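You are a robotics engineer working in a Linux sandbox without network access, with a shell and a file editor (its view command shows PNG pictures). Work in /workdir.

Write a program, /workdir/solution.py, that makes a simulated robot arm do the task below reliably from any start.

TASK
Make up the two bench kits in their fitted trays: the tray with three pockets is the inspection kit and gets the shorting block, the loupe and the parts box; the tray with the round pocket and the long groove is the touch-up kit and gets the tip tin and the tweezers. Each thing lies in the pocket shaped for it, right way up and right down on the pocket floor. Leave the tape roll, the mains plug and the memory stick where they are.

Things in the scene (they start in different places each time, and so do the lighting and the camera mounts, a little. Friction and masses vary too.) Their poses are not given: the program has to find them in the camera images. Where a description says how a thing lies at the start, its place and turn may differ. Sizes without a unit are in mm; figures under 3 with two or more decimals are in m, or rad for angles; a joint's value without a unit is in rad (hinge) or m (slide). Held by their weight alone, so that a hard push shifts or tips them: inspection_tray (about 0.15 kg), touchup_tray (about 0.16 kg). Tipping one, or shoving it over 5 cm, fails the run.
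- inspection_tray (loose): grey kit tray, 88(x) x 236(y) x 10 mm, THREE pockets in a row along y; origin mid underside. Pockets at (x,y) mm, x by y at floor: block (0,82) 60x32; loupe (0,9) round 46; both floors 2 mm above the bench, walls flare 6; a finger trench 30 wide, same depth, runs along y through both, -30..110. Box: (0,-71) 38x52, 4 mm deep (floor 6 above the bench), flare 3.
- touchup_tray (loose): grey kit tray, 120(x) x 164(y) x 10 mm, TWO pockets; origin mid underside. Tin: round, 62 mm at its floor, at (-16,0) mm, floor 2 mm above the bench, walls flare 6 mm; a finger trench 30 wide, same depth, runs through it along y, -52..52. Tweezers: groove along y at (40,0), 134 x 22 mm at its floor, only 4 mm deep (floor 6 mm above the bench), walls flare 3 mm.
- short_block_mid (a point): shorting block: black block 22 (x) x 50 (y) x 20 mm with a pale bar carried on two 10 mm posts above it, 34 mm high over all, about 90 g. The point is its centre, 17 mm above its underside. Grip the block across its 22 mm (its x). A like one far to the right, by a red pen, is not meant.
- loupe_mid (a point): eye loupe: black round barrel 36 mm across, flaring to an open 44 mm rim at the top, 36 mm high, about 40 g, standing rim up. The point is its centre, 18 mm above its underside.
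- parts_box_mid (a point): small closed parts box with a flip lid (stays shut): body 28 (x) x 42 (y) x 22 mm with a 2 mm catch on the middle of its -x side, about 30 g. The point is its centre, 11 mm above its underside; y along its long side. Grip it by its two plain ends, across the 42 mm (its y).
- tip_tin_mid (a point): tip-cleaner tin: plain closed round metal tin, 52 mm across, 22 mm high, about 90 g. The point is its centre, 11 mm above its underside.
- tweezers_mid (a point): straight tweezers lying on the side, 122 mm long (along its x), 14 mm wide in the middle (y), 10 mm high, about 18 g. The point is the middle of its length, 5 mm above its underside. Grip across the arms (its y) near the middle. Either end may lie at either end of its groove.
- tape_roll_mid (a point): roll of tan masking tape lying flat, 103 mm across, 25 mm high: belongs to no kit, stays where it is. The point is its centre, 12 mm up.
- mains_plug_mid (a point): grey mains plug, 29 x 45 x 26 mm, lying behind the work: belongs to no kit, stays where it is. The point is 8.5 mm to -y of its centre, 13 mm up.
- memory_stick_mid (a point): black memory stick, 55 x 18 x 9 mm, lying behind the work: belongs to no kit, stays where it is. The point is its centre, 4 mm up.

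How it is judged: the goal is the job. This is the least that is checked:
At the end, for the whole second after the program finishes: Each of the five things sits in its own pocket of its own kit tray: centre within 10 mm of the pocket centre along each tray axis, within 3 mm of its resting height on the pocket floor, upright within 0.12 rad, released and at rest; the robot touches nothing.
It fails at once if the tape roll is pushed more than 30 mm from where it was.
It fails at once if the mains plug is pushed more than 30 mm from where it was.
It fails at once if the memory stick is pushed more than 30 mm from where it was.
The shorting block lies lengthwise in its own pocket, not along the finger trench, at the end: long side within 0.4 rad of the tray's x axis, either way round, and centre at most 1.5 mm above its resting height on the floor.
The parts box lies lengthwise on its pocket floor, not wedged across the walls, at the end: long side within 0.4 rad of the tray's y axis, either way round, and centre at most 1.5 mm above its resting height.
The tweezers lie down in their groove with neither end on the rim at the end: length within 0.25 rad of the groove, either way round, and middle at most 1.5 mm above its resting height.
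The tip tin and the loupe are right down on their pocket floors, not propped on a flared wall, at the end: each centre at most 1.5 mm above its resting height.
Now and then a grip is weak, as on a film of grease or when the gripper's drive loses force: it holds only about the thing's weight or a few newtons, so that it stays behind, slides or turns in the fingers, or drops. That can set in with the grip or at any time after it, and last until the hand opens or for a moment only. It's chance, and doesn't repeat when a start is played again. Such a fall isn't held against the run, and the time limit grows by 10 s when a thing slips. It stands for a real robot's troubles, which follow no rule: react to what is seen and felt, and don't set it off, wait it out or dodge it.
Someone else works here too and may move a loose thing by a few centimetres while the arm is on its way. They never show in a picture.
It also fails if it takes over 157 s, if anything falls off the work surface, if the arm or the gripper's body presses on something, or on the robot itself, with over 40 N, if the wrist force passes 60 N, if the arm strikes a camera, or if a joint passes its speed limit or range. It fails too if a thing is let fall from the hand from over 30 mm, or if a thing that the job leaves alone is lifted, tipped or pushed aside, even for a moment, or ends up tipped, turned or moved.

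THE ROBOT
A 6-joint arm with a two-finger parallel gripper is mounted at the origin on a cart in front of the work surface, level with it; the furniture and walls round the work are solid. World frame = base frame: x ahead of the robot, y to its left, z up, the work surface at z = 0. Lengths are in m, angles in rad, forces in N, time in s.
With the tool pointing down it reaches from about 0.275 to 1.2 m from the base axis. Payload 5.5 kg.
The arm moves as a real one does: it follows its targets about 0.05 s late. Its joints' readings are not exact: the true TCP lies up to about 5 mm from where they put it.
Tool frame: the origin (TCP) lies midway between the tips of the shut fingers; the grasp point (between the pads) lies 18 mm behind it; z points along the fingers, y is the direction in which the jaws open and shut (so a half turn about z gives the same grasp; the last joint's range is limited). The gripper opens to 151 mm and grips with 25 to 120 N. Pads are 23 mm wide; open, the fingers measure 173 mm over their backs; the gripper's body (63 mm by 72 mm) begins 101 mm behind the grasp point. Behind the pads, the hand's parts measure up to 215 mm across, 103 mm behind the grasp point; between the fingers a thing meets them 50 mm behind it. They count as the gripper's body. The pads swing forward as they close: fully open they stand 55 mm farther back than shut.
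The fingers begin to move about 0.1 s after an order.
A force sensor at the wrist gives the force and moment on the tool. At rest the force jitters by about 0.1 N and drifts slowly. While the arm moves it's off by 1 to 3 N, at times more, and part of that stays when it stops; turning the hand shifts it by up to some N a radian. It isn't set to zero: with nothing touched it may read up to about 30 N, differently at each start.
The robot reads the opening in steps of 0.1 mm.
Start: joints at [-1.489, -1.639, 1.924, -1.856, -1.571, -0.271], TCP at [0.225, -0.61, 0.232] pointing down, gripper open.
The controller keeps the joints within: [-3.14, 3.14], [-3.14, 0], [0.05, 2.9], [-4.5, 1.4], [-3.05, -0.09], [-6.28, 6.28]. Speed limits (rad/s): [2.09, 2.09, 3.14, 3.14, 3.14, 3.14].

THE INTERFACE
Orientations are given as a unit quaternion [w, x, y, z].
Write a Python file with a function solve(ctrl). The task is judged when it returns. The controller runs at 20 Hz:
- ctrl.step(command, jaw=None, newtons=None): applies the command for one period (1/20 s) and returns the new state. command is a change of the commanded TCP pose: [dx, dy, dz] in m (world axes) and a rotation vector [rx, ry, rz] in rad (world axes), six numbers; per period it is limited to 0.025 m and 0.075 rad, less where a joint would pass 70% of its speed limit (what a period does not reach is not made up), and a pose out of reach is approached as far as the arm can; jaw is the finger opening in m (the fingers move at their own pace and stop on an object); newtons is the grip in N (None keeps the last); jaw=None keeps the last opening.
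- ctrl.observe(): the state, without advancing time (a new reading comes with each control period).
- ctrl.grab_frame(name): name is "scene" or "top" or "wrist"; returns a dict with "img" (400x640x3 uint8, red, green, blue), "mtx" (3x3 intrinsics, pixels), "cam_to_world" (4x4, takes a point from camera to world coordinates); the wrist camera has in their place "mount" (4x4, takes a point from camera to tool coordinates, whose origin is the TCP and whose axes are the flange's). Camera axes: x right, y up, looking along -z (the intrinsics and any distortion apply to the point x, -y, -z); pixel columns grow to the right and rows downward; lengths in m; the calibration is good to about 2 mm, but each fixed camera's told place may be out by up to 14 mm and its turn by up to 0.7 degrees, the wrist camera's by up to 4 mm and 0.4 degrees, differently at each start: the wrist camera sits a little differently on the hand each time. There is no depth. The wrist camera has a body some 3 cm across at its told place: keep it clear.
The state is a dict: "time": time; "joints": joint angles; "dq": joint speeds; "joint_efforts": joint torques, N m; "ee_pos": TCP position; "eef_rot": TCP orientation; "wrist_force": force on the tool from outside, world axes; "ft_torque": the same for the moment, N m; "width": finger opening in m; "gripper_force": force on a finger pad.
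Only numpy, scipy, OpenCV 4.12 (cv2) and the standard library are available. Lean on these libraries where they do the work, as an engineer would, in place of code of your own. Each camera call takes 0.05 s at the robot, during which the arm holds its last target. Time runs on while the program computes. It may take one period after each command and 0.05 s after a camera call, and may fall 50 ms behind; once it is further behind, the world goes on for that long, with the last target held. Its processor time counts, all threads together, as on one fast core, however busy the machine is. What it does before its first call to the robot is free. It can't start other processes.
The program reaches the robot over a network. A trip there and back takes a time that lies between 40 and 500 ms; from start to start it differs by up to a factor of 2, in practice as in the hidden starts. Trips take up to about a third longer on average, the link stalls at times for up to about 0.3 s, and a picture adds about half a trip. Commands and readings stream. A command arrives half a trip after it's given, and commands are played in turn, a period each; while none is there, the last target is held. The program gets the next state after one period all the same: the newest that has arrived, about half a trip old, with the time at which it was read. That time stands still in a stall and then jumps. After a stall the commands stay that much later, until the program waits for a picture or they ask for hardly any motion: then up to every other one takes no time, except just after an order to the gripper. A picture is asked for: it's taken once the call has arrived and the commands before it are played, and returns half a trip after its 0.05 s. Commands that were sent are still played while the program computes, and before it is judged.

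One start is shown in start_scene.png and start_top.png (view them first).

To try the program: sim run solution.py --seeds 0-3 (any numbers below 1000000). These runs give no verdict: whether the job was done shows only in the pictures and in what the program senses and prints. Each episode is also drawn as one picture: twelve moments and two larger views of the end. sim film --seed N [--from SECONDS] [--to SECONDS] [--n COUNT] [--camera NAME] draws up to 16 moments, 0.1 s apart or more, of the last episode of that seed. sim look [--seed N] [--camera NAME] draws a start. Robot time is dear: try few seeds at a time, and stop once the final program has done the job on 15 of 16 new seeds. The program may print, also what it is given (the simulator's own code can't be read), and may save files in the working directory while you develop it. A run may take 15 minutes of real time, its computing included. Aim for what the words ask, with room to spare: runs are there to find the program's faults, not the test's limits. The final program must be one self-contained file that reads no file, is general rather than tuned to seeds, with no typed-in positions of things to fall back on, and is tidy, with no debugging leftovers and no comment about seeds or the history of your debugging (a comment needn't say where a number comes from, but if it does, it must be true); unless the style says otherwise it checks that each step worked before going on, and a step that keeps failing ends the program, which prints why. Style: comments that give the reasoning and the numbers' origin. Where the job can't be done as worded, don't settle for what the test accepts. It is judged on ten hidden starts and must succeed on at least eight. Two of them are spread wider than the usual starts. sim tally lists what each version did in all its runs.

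View /workdir/start_scene.png

View /workdir/start_top.png

```bash
cd /workdir; ls -la; sim --help; sim run --help; sim look --help; sim film --help; nproc; python3 -c "import cv2,scipy,sys;print(cv2.__version__,scipy.__version__,sys.version)"; pip list 2>/dev/null
```

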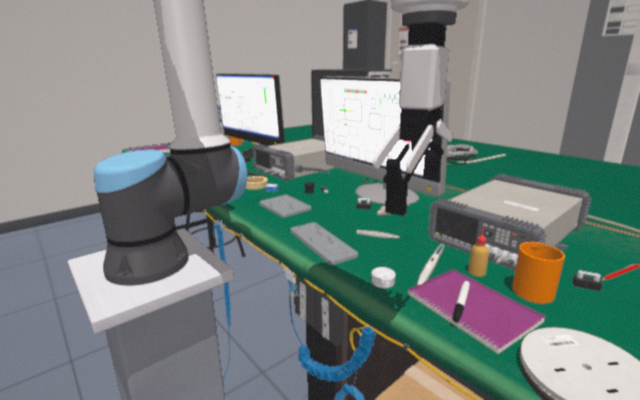

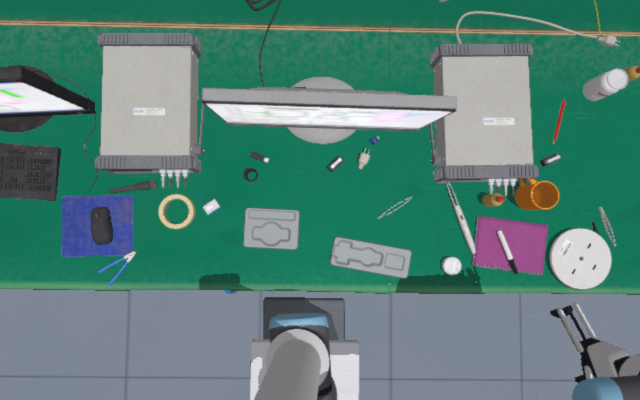

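```text
total 720
drwxr-xr-x  3 agent agent   4096 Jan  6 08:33 .
drwxr-xr-x 23 root  root    4096 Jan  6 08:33 ..
drwxr-xr-x  2 agent agent   4096 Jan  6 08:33 pics
-rw-r--r--  1 agent agent 386672 Jan  1  1970 start_scene.png
-rw-r--r--  1 agent agent 334438 Jan  1  1970 start_top.png
usage: sim [-h] {run,look,film,tally} ...

positional arguments:
  {run,look,film,tally}

options:
  -h, --help            show this help message and exit
usage: sim run [-h] [--seeds SEEDS] [--film] program

positional arguments:
  program

options:
  -h, --help     show this help message and exit
  --seeds SEEDS
  --film
usage: sim look [-h] [--seed SEED] [--camera CAMERA]

options:
  -h, --help       show this help message and exit
  --seed SEED
  --camera CAMERA
usage: sim film [-h] [--seed SEED] [--from START] [--to STOP] [--n N]
                [--camera CAMERA]

options:
  -h, --help       show this help message and exit
  --seed SEED
  --from START
  --to STOP
  --n N
  --camera CAMERA
4
4.12.0 1.16.1 3.13.15 (main, Aug  5 2026, 12:25:43) [GCC 15.3.0]
```

```bash
cd /workdir; for s in 0 1 2 3 4 5; do sim look --seed $s --camera top; done; sim look --seed 0 --camera wrist; ls -la pics; sim tally
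```

```text
picture: /workdir/pics/look_1.png
picture: /workdir/pics/look_2.png
picture: /workdir/pics/look_3.png
picture: /workdir/pics/look_4.png
picture: /workdir/pics/look_5.png
picture: /workdir/pics/look_6.png
picture: /workdir/pics/look_7.png
total 2252
drwxr-xr-x 2 agent agent   4096 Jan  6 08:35 .
drwxr-xr-x 3 agent agent   4096 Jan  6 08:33 ..
-rw-r--r-- 1 agent agent 330836 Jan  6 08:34 look_1.png
-rw-r--r-- 1 agent agent 331508 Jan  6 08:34 look_2.png
-rw-r--r-- 1 agent agent 335832 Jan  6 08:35 look_3.png
-rw-r--r-- 1 agent agent 331658 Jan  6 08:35 look_4.png
-rw-r--r-- 1 agent agent 340138 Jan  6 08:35 look_5.png
-rw-r--r-- 1 agent agent 338953 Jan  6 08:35 look_6.png
-rw-r--r-- 1 agent agent 282371 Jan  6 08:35 look_7.png
no runs yet
```

```bash
cd /workdir; python3 -c "
import cv2,numpy as np
ims=[cv2.resize(cv2.imread(f'pics/look_{i}.png')[100:310,130:520],None,fx=2.4,fy=2.4,interpolation=cv2.INTER_CUBIC) for i in range(1,7)]
cv2.imwrite('m.png',np.vstack([np.hstack(ims[i:i+2]) for i in (0,2,4)]))"
```

View /workdir/m.png

View /workdir/pics/look_7.png

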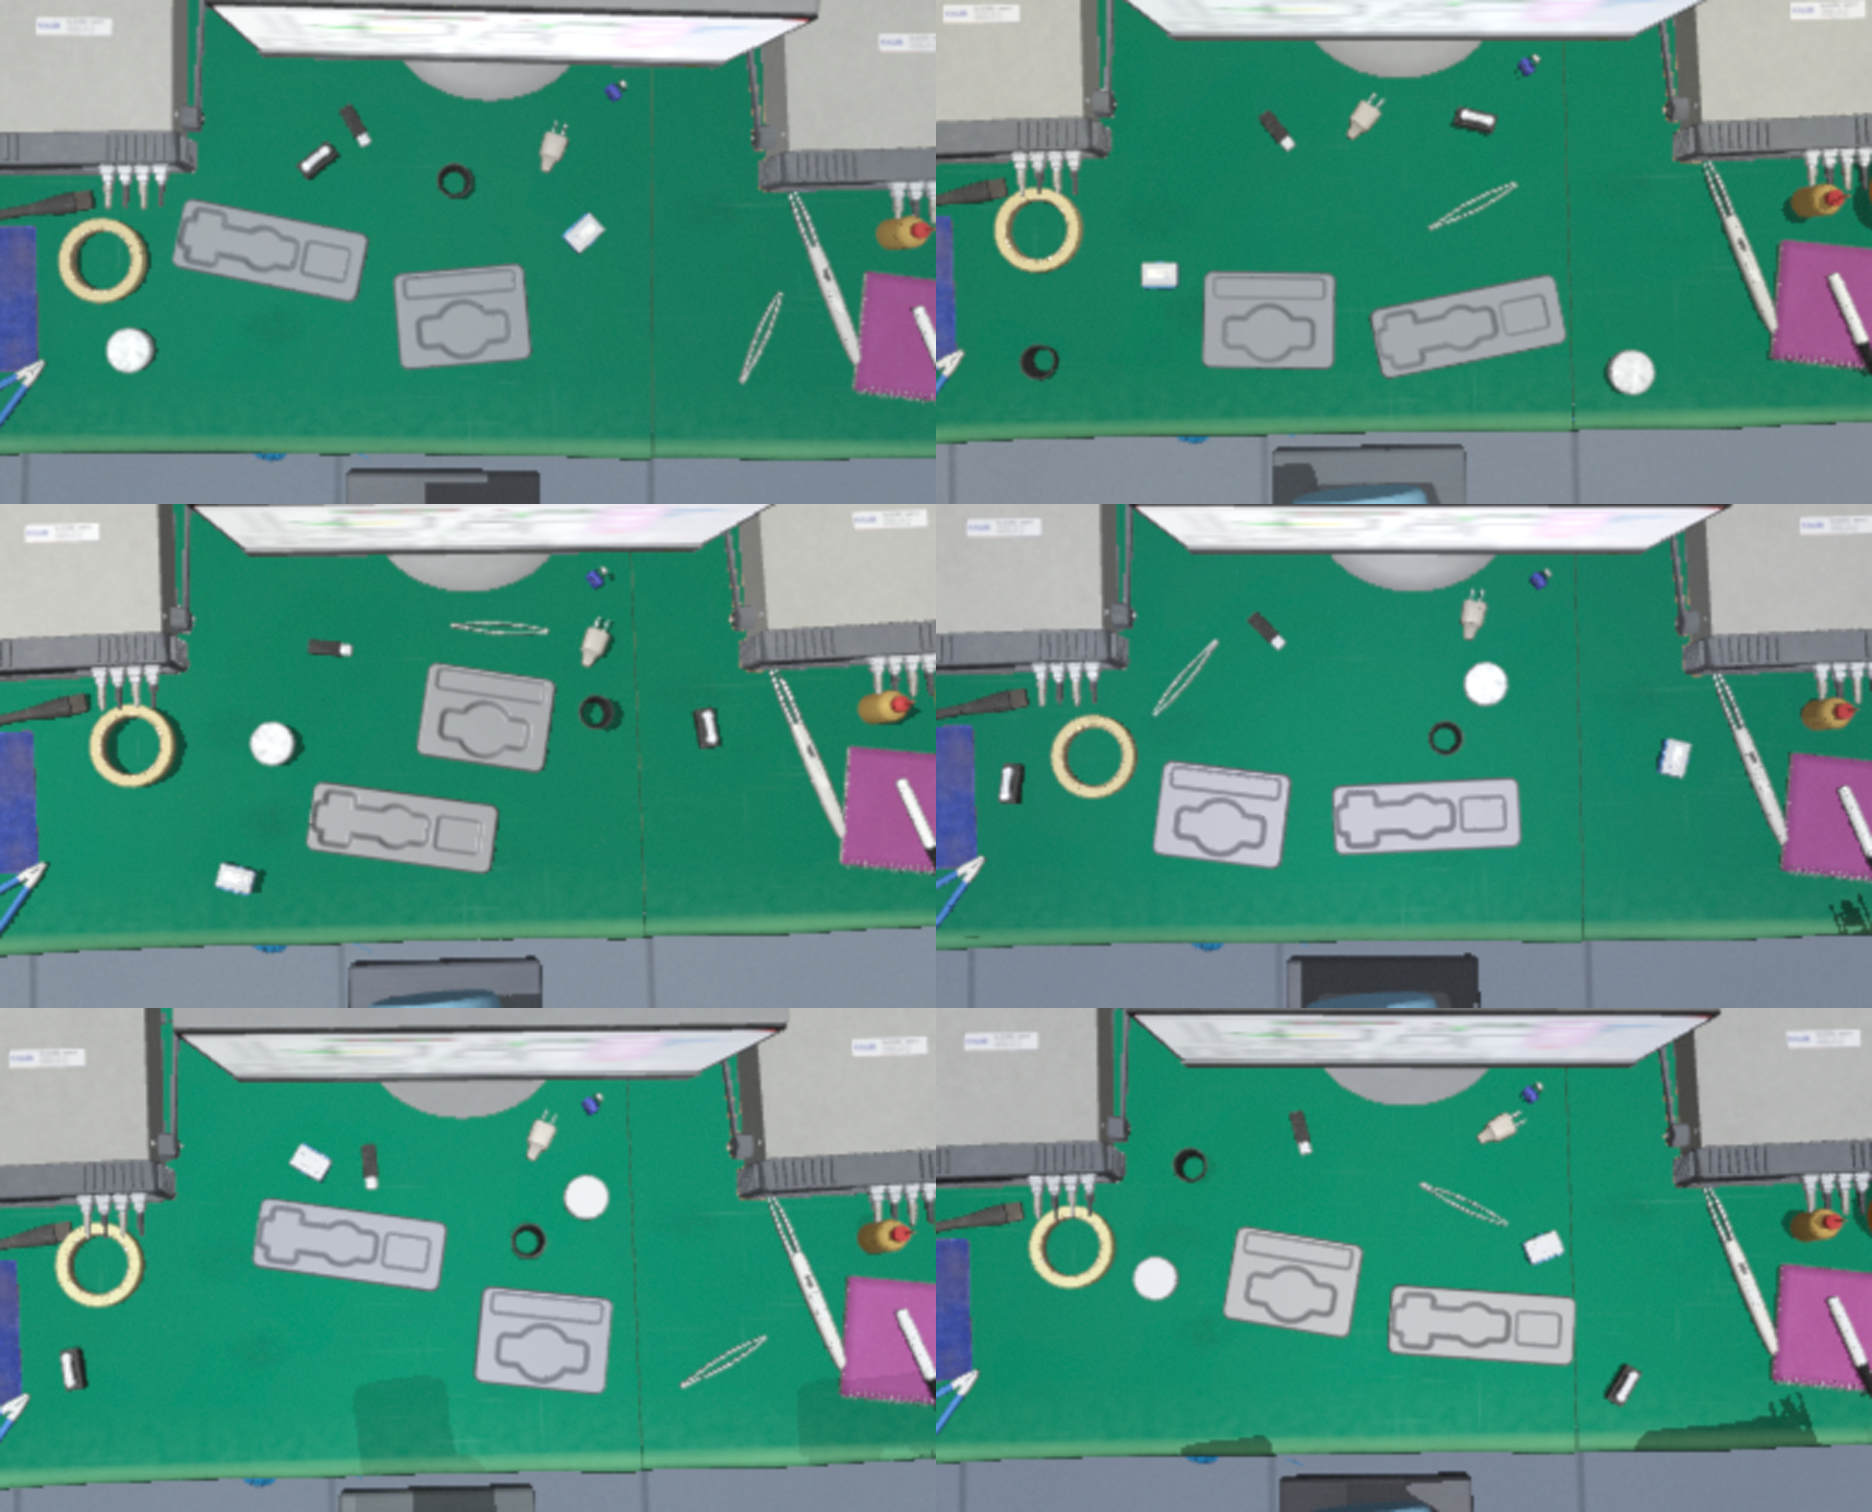

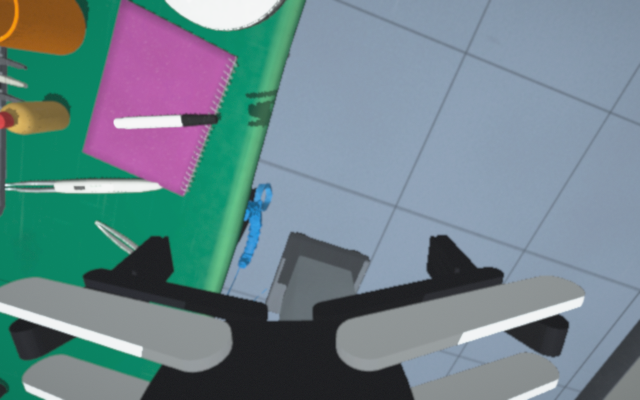

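```bash
cd /workdir; mkdir -p d; cat > probe.py <<'E'
import numpy as np, pickle, time
np.set_printoptions(precision=4,suppress=True)
def solve(ctrl):
    s=ctrl.observe(); print(s)
    F={}
    for n in ['top','scene','wrist']:
        f=ctrl.grab_frame(n); F[n]=f
        print(n,{k:v for k,v in f.items() if k!='img'}, ctrl.observe()['time'])
    pickle.dump((s,F),open('/workdir/d/p0.pkl','wb'))
    for i in range(30):
        s=ctrl.step([0,0,0.005 if i<10 else 0,0,0,0],jaw=0.0)
        print(i,round(s['time'],3),s['ee_pos'],s['width'],s['wrist_force'],s['gripper_force'])
    for i in range(30):
        s=ctrl.step([0]*6)
        print(i,round(s['time'],3),s['ee_pos'],s['width'],s['wrist_force'],s['gripper_force'])
    import cv2
    cv2.imwrite('/workdir/d/shut.png',ctrl.grab_frame('wrist')['img'][...,::-1])
E
time sim run probe.py --seeds 0
```

```text
seed 0: ran (5.37 s)
  peaks (forces smoothed over 0.04 s; joint_speed as a share of its limit): {'wrist_N': 2.23, 'joint_speed': 0.06}
  printed:
    {'time': 0.0, 'joints': array([-1.489 , -1.6387,  1.9242, -1.8563, -1.5708, -0.2711]), 'dq': array([ 0.0013, -0.0002, -0.0019, -0.0013, -0.001 , -0.0003]), 'joint_efforts': array([  0.0208, -39.9873, -47.2895,  -4.5595,  -0.0042,   0.0101]), 'ee_pos': array([ 0.2246, -0.61  ,  0.232 ]), 'eef_rot': array([-0.    ,  0.8202, -0.572 , -0.    ]), 'wrist_force': array([ 2.8567,  5.238 , -8.7575]), 'ft_torque': array([ 0.1741, -0.0141,  0.0497]), 'gripper_force': 0.0, 'width': 0.150818}
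    top {'mtx': array([[451.4172,   0.    , 308.5957],
           [  0.    , 451.4172, 193.56  ],
           [  0.    ,   0.    ,   1.    ]]), 'cam_to_world': array([[-0.003 ,  0.9982, -0.0603,  0.507 ],
           [-1.    , -0.0029,  0.001 ,  0.031 ],
           [ 0.0009,  0.0603,  0.9982,  1.3611],
           [ 0.    ,  0.    ,  0.    ,  1.    ]])} 0.1833
    scene {'mtx': array([[369.4621,   0.    , 322.3728],
           [  0.    , 369.4621, 191.9807],
           [  0.    ,   0.    ,   1.    ]]), 'cam_to_world': array([[ 0.7543,  0.2303, -0.6148, -0.2067],
           [-0.6555,  0.2119, -0.7249, -0.911 ],
           [-0.0367,  0.9498,  0.3108,  0.4398],
           [ 0.    ,  0.    ,  0.    ,  1.    ]])} 0.45
    wrist {'mtx': array([[316.6351,   0.    , 317.7889],
           [  0.    , 316.6351, 201.1436],
           [  0.    ,   0.    ,   1.    ]]), 'mount': array([[-0.0003,  0.9473,  0.3203,  0.0872],
           [ 1.    ,  0.    ,  0.0007,  0.0116],
           [ 0.0007,  0.3203, -0.9473, -0.2226],
           [ 0.    ,  0.    ,  0.    ,  1.    ]])} 0.6917
    0 0.717 [ 0.2246 -0.61    0.232 ] 0.150818 [ 2.8687  5.3204 -8.7078] 0.0
    1 0.792 [ 0.2246 -0.61    0.2321] 0.150818 [ 2.9532  5.3462 -8.8121] 0.0
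    2 0.85 [ 0.2246 -0.61    0.232 ] 0.150818 [ 2.8385  5.1855 -8.7482] 0.0
    3 0.883 [ 0.2246 -0.6098  0.2324] 0.150818 [  2.5283   5.0252 -12.3045] 0.0
    4 0.933 [ 0.2245 -0.6094  0.2357] 0.150818 [  2.6317   5.3731 -11.1194] 0.0
    5 0.992 [ 0.2246 -0.6098  0.2418] 0.146292 [ 2.9718  5.6415 -9.1767] 0.0
    6 1.05 [ 0.2246 -0.6099  0.248 ] 0.13972199999999999 [ 2.6579  5.2797 -8.9254] 0.0
    7 1.083 [ 0.2246 -0.6101  0.2511] 0.135488 [ 2.6061  5.3727 -6.4567] 0.0
    8 1.142 [ 0.2246 -0.61    0.2557] 0.126874 [ 2.8913  5.7881 -9.9698] 0.0
    9 1.2 [ 0.2246 -0.6099  0.2613] 0.117238 [ 3.3831  6.0553 -9.4996] 0.0
    10 1.242 [ 0.2246 -0.61    0.2656] 0.109646 [ 2.2741  5.6726 -9.0999] 0.0
    11 1.292 [ 0.2246 -0.61    0.2706] 0.10001 [ 2.1037  4.9096 -8.9099] 0.0
    12 1.35 [ 0.2246 -0.61    0.2765] 0.087892 [ 2.5678  5.3765 -9.9313] 0.0
    13 1.383 [ 0.2246 -0.61    0.2797] 0.08190599999999999 [ 2.979   6.4578 -8.5036] 0.0
    14 1.442 [ 0.2246 -0.6105  0.2827] 0.072562 [ 2.7275  5.0442 -7.586 ] 0.0
    15 1.5 [ 0.2246 -0.6103  0.2826] 0.063218 [ 2.7447  5.6805 -9.2808] 0.0
    16 1.542 [ 0.2246 -0.6101  0.2823] 0.056502 [ 2.8478  5.4687 -9.3   ] 0.0
    17 1.575 [ 0.2246 -0.61    0.2822] 0.0511 [ 2.7852  5.5435 -9.1552] 0.0
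    18 1.633 [ 0.2246 -0.61    0.282 ] 0.041902 [ 2.6829  5.2931 -8.8872] 0.0
    19 1.7 [ 0.2246 -0.61    0.282 ] 0.031098 [ 2.9347  5.3375 -9.137 ] 0.0
    20 1.725 [ 0.2246 -0.61    0.282 ] 0.027156 [ 2.7464  5.6035 -9.1521] 0.0
    21 1.8 [ 0.2246 -0.61    0.282 ] 0.015184 [ 2.9452  5.4671 -9.0448] 0.0
    22 1.833 [ 0.2246 -0.61    0.282 ] 0.009781999999999999 [ 2.8168  5.3674 -9.226 ] 0.0
    23 1.9 [ 0.2246 -0.61    0.282 ] 0.000584 [ 2.944   5.7189 -9.0001] 0.0
    24 1.95 [ 0.2246 -0.61    0.282 ] 0.0 [ 3.0234  5.5677 -8.8543] 0.0
    25 1.992 [ 0.2246 -0.61    0.282 ] 0.0 [ 2.847   5.6802 -8.9819] 0.0
    26 2.05 [ 0.2246 -0.61    0.282 ] 0.0 [ 2.7972  5.2804 -9.1885] 0.0
    27 2.108 [ 0.2246 -0.61    0.282 ] 0.0 [ 2.7027  5.5103 -9.0037] 0.0
    28 2.142 [ 0.2246 -0.61    0.282 ] 0.0 [ 3.049   5.5943 -8.8842] 0.0
    29 2.2 [ 0.2246 -0.61    0.282 ] -0.0 [ 2.7062  5.5222 -9.0812] 0.0
    0 2.242 [ 0.2246 -0.61    0.282 ] 0.0 [ 2.748   5.4652 -8.9029] 0.0
    1 2.292 [ 0.2246 -0.61    0.282 ] 0.0 [ 2.621   5.742  -9.1607] 0.0
    2 2.333 [ 0.2246 -0.61    0.282 ] 0.0 [ 3.0154  5.8    -9.0714] 0.0
    3 2.4 [ 0.2246 -0.61    0.282 ] 0.0 [ 2.851   5.7482 -8.9233] 0.0
    4 2.442 [ 0.2246 -0.61    0.282 ] 0.0 [ 2.7602  5.5788 -8.997 ] 0.0
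    5 2.5 [ 0.2246 -0.61    0.282 ] 0.0 [ 2.7782  5.497  -8.703 ] 0.0
    6 2.55 [ 0.2246 -0.61    0.282 ] 0.0 [ 2.8598  5.4252 -9.2158] 0.0
    7 2.6 [ 0.2246 -0.61    0.282 ] -0.0 [ 2.8215  5.6159 -8.8768] 0.0
    8 2.65 [ 0.2246 -0.61    0.282 ] -0.0 [ 3.0689  5.5743 -9.1494] 0.0
    9 2.683 [ 0.2246 -0.61    0.282 ] 0.0 [ 2.8318  5.3907 -9.0306] 0.0
    10 2.75 [ 0.2246 -0.61    0.282 ] 0.0 [ 2.6053  5.5211 -8.975 ] 0.0
    11 2.8 [ 0.2246 -0.61    0.282 ] 0.0 [ 3.0471  5.5178 -8.9793] 0.0
    12 2.85 [ 0.2246 -0.61    0.282 ] 0.0 [ 2.6967  5.4384 -9.097 ] 0.0
    13 2.9 [ 0.2246 -0.61    0.282 ] 0.0 [ 3.0853  5.415  -9.0737] 0.0
    14 2.95 [ 0.2246 -0.61    0.282 ] -0.0 [ 2.8106  5.5468 -9.1748] 0.0
    15 2.983 [ 0.2246 -0.61    0.282 ] 0.0 [ 2.9291  5.5783 -8.9878] 0.0
    16 3.05 [ 0.2246 -0.61    0.282 ] 0.0 [ 2.9689  5.472  -9.0919] 0.0
    17 3.1 [ 0.2246 -0.61    0.282 ] 0.0 [ 2.9185  5.6597 -8.9805] 0.0
    18 3.15 [ 0.2246 -0.61    0.282 ] 0.0 [ 3.0118  5.467  -9.3443] 0.0
    19 3.192 [ 0.2246 -0.61    0.282 ] 0.0 [ 2.9867  5.3951 -9.2118] 0.0
    20 3.242 [ 0.2246 -0.61    0.282 ] 0.0 [ 2.7182  5.6404 -9.068 ] 0.0
    21 3.283 [ 0.2246 -0.61    0.282 ] 0.0 [ 2.6651  5.4936 -9.0151] 0.0
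    22 3.358 [ 0.2246 -0.61    0.282 ] 0.0 [ 2.8101  5.514  -9.11  ] 0.0
    23 3.4 [ 0.2246 -0.61    0.282 ] -0.0 [ 2.9483  5.5196 -9.0511] 0.0
    24 3.45 [ 0.2246 -0.61    0.282 ] 0.0 [ 2.9513  5.5425 -9.1395] 0.0
    25 3.5 [ 0.2246 -0.61    0.282 ] 0.0 [ 2.99    5.6237 -8.9976] 0.0
    26 3.55 [ 0.2246 -0.61    0.282 ] -0.0 [ 3.018   5.4157 -8.8631] 0.0
    27 3.6 [ 0.2246 -0.61    0.282 ] -0.0 [ 2.7506  5.5433 -9.0427] 0.0
    28 3.65 [ 0.2246 -0.61    0.282 ] 0.0 [ 2.8658  5.6106 -8.9576] 0.0
    29 3.7 [ 0.2246 -0.61    0.282 ] -0.0 [ 2.8482  5.6028 -9.0513] 0.0
seed 0 drawn, picture: /workdir/pics/film_1_0.png
1 run

real	0m27.004s
user	0m0.041s
sys	0m0.000s
```

View /workdir/pics/film_1_0.png

View /workdir/d/shut.png

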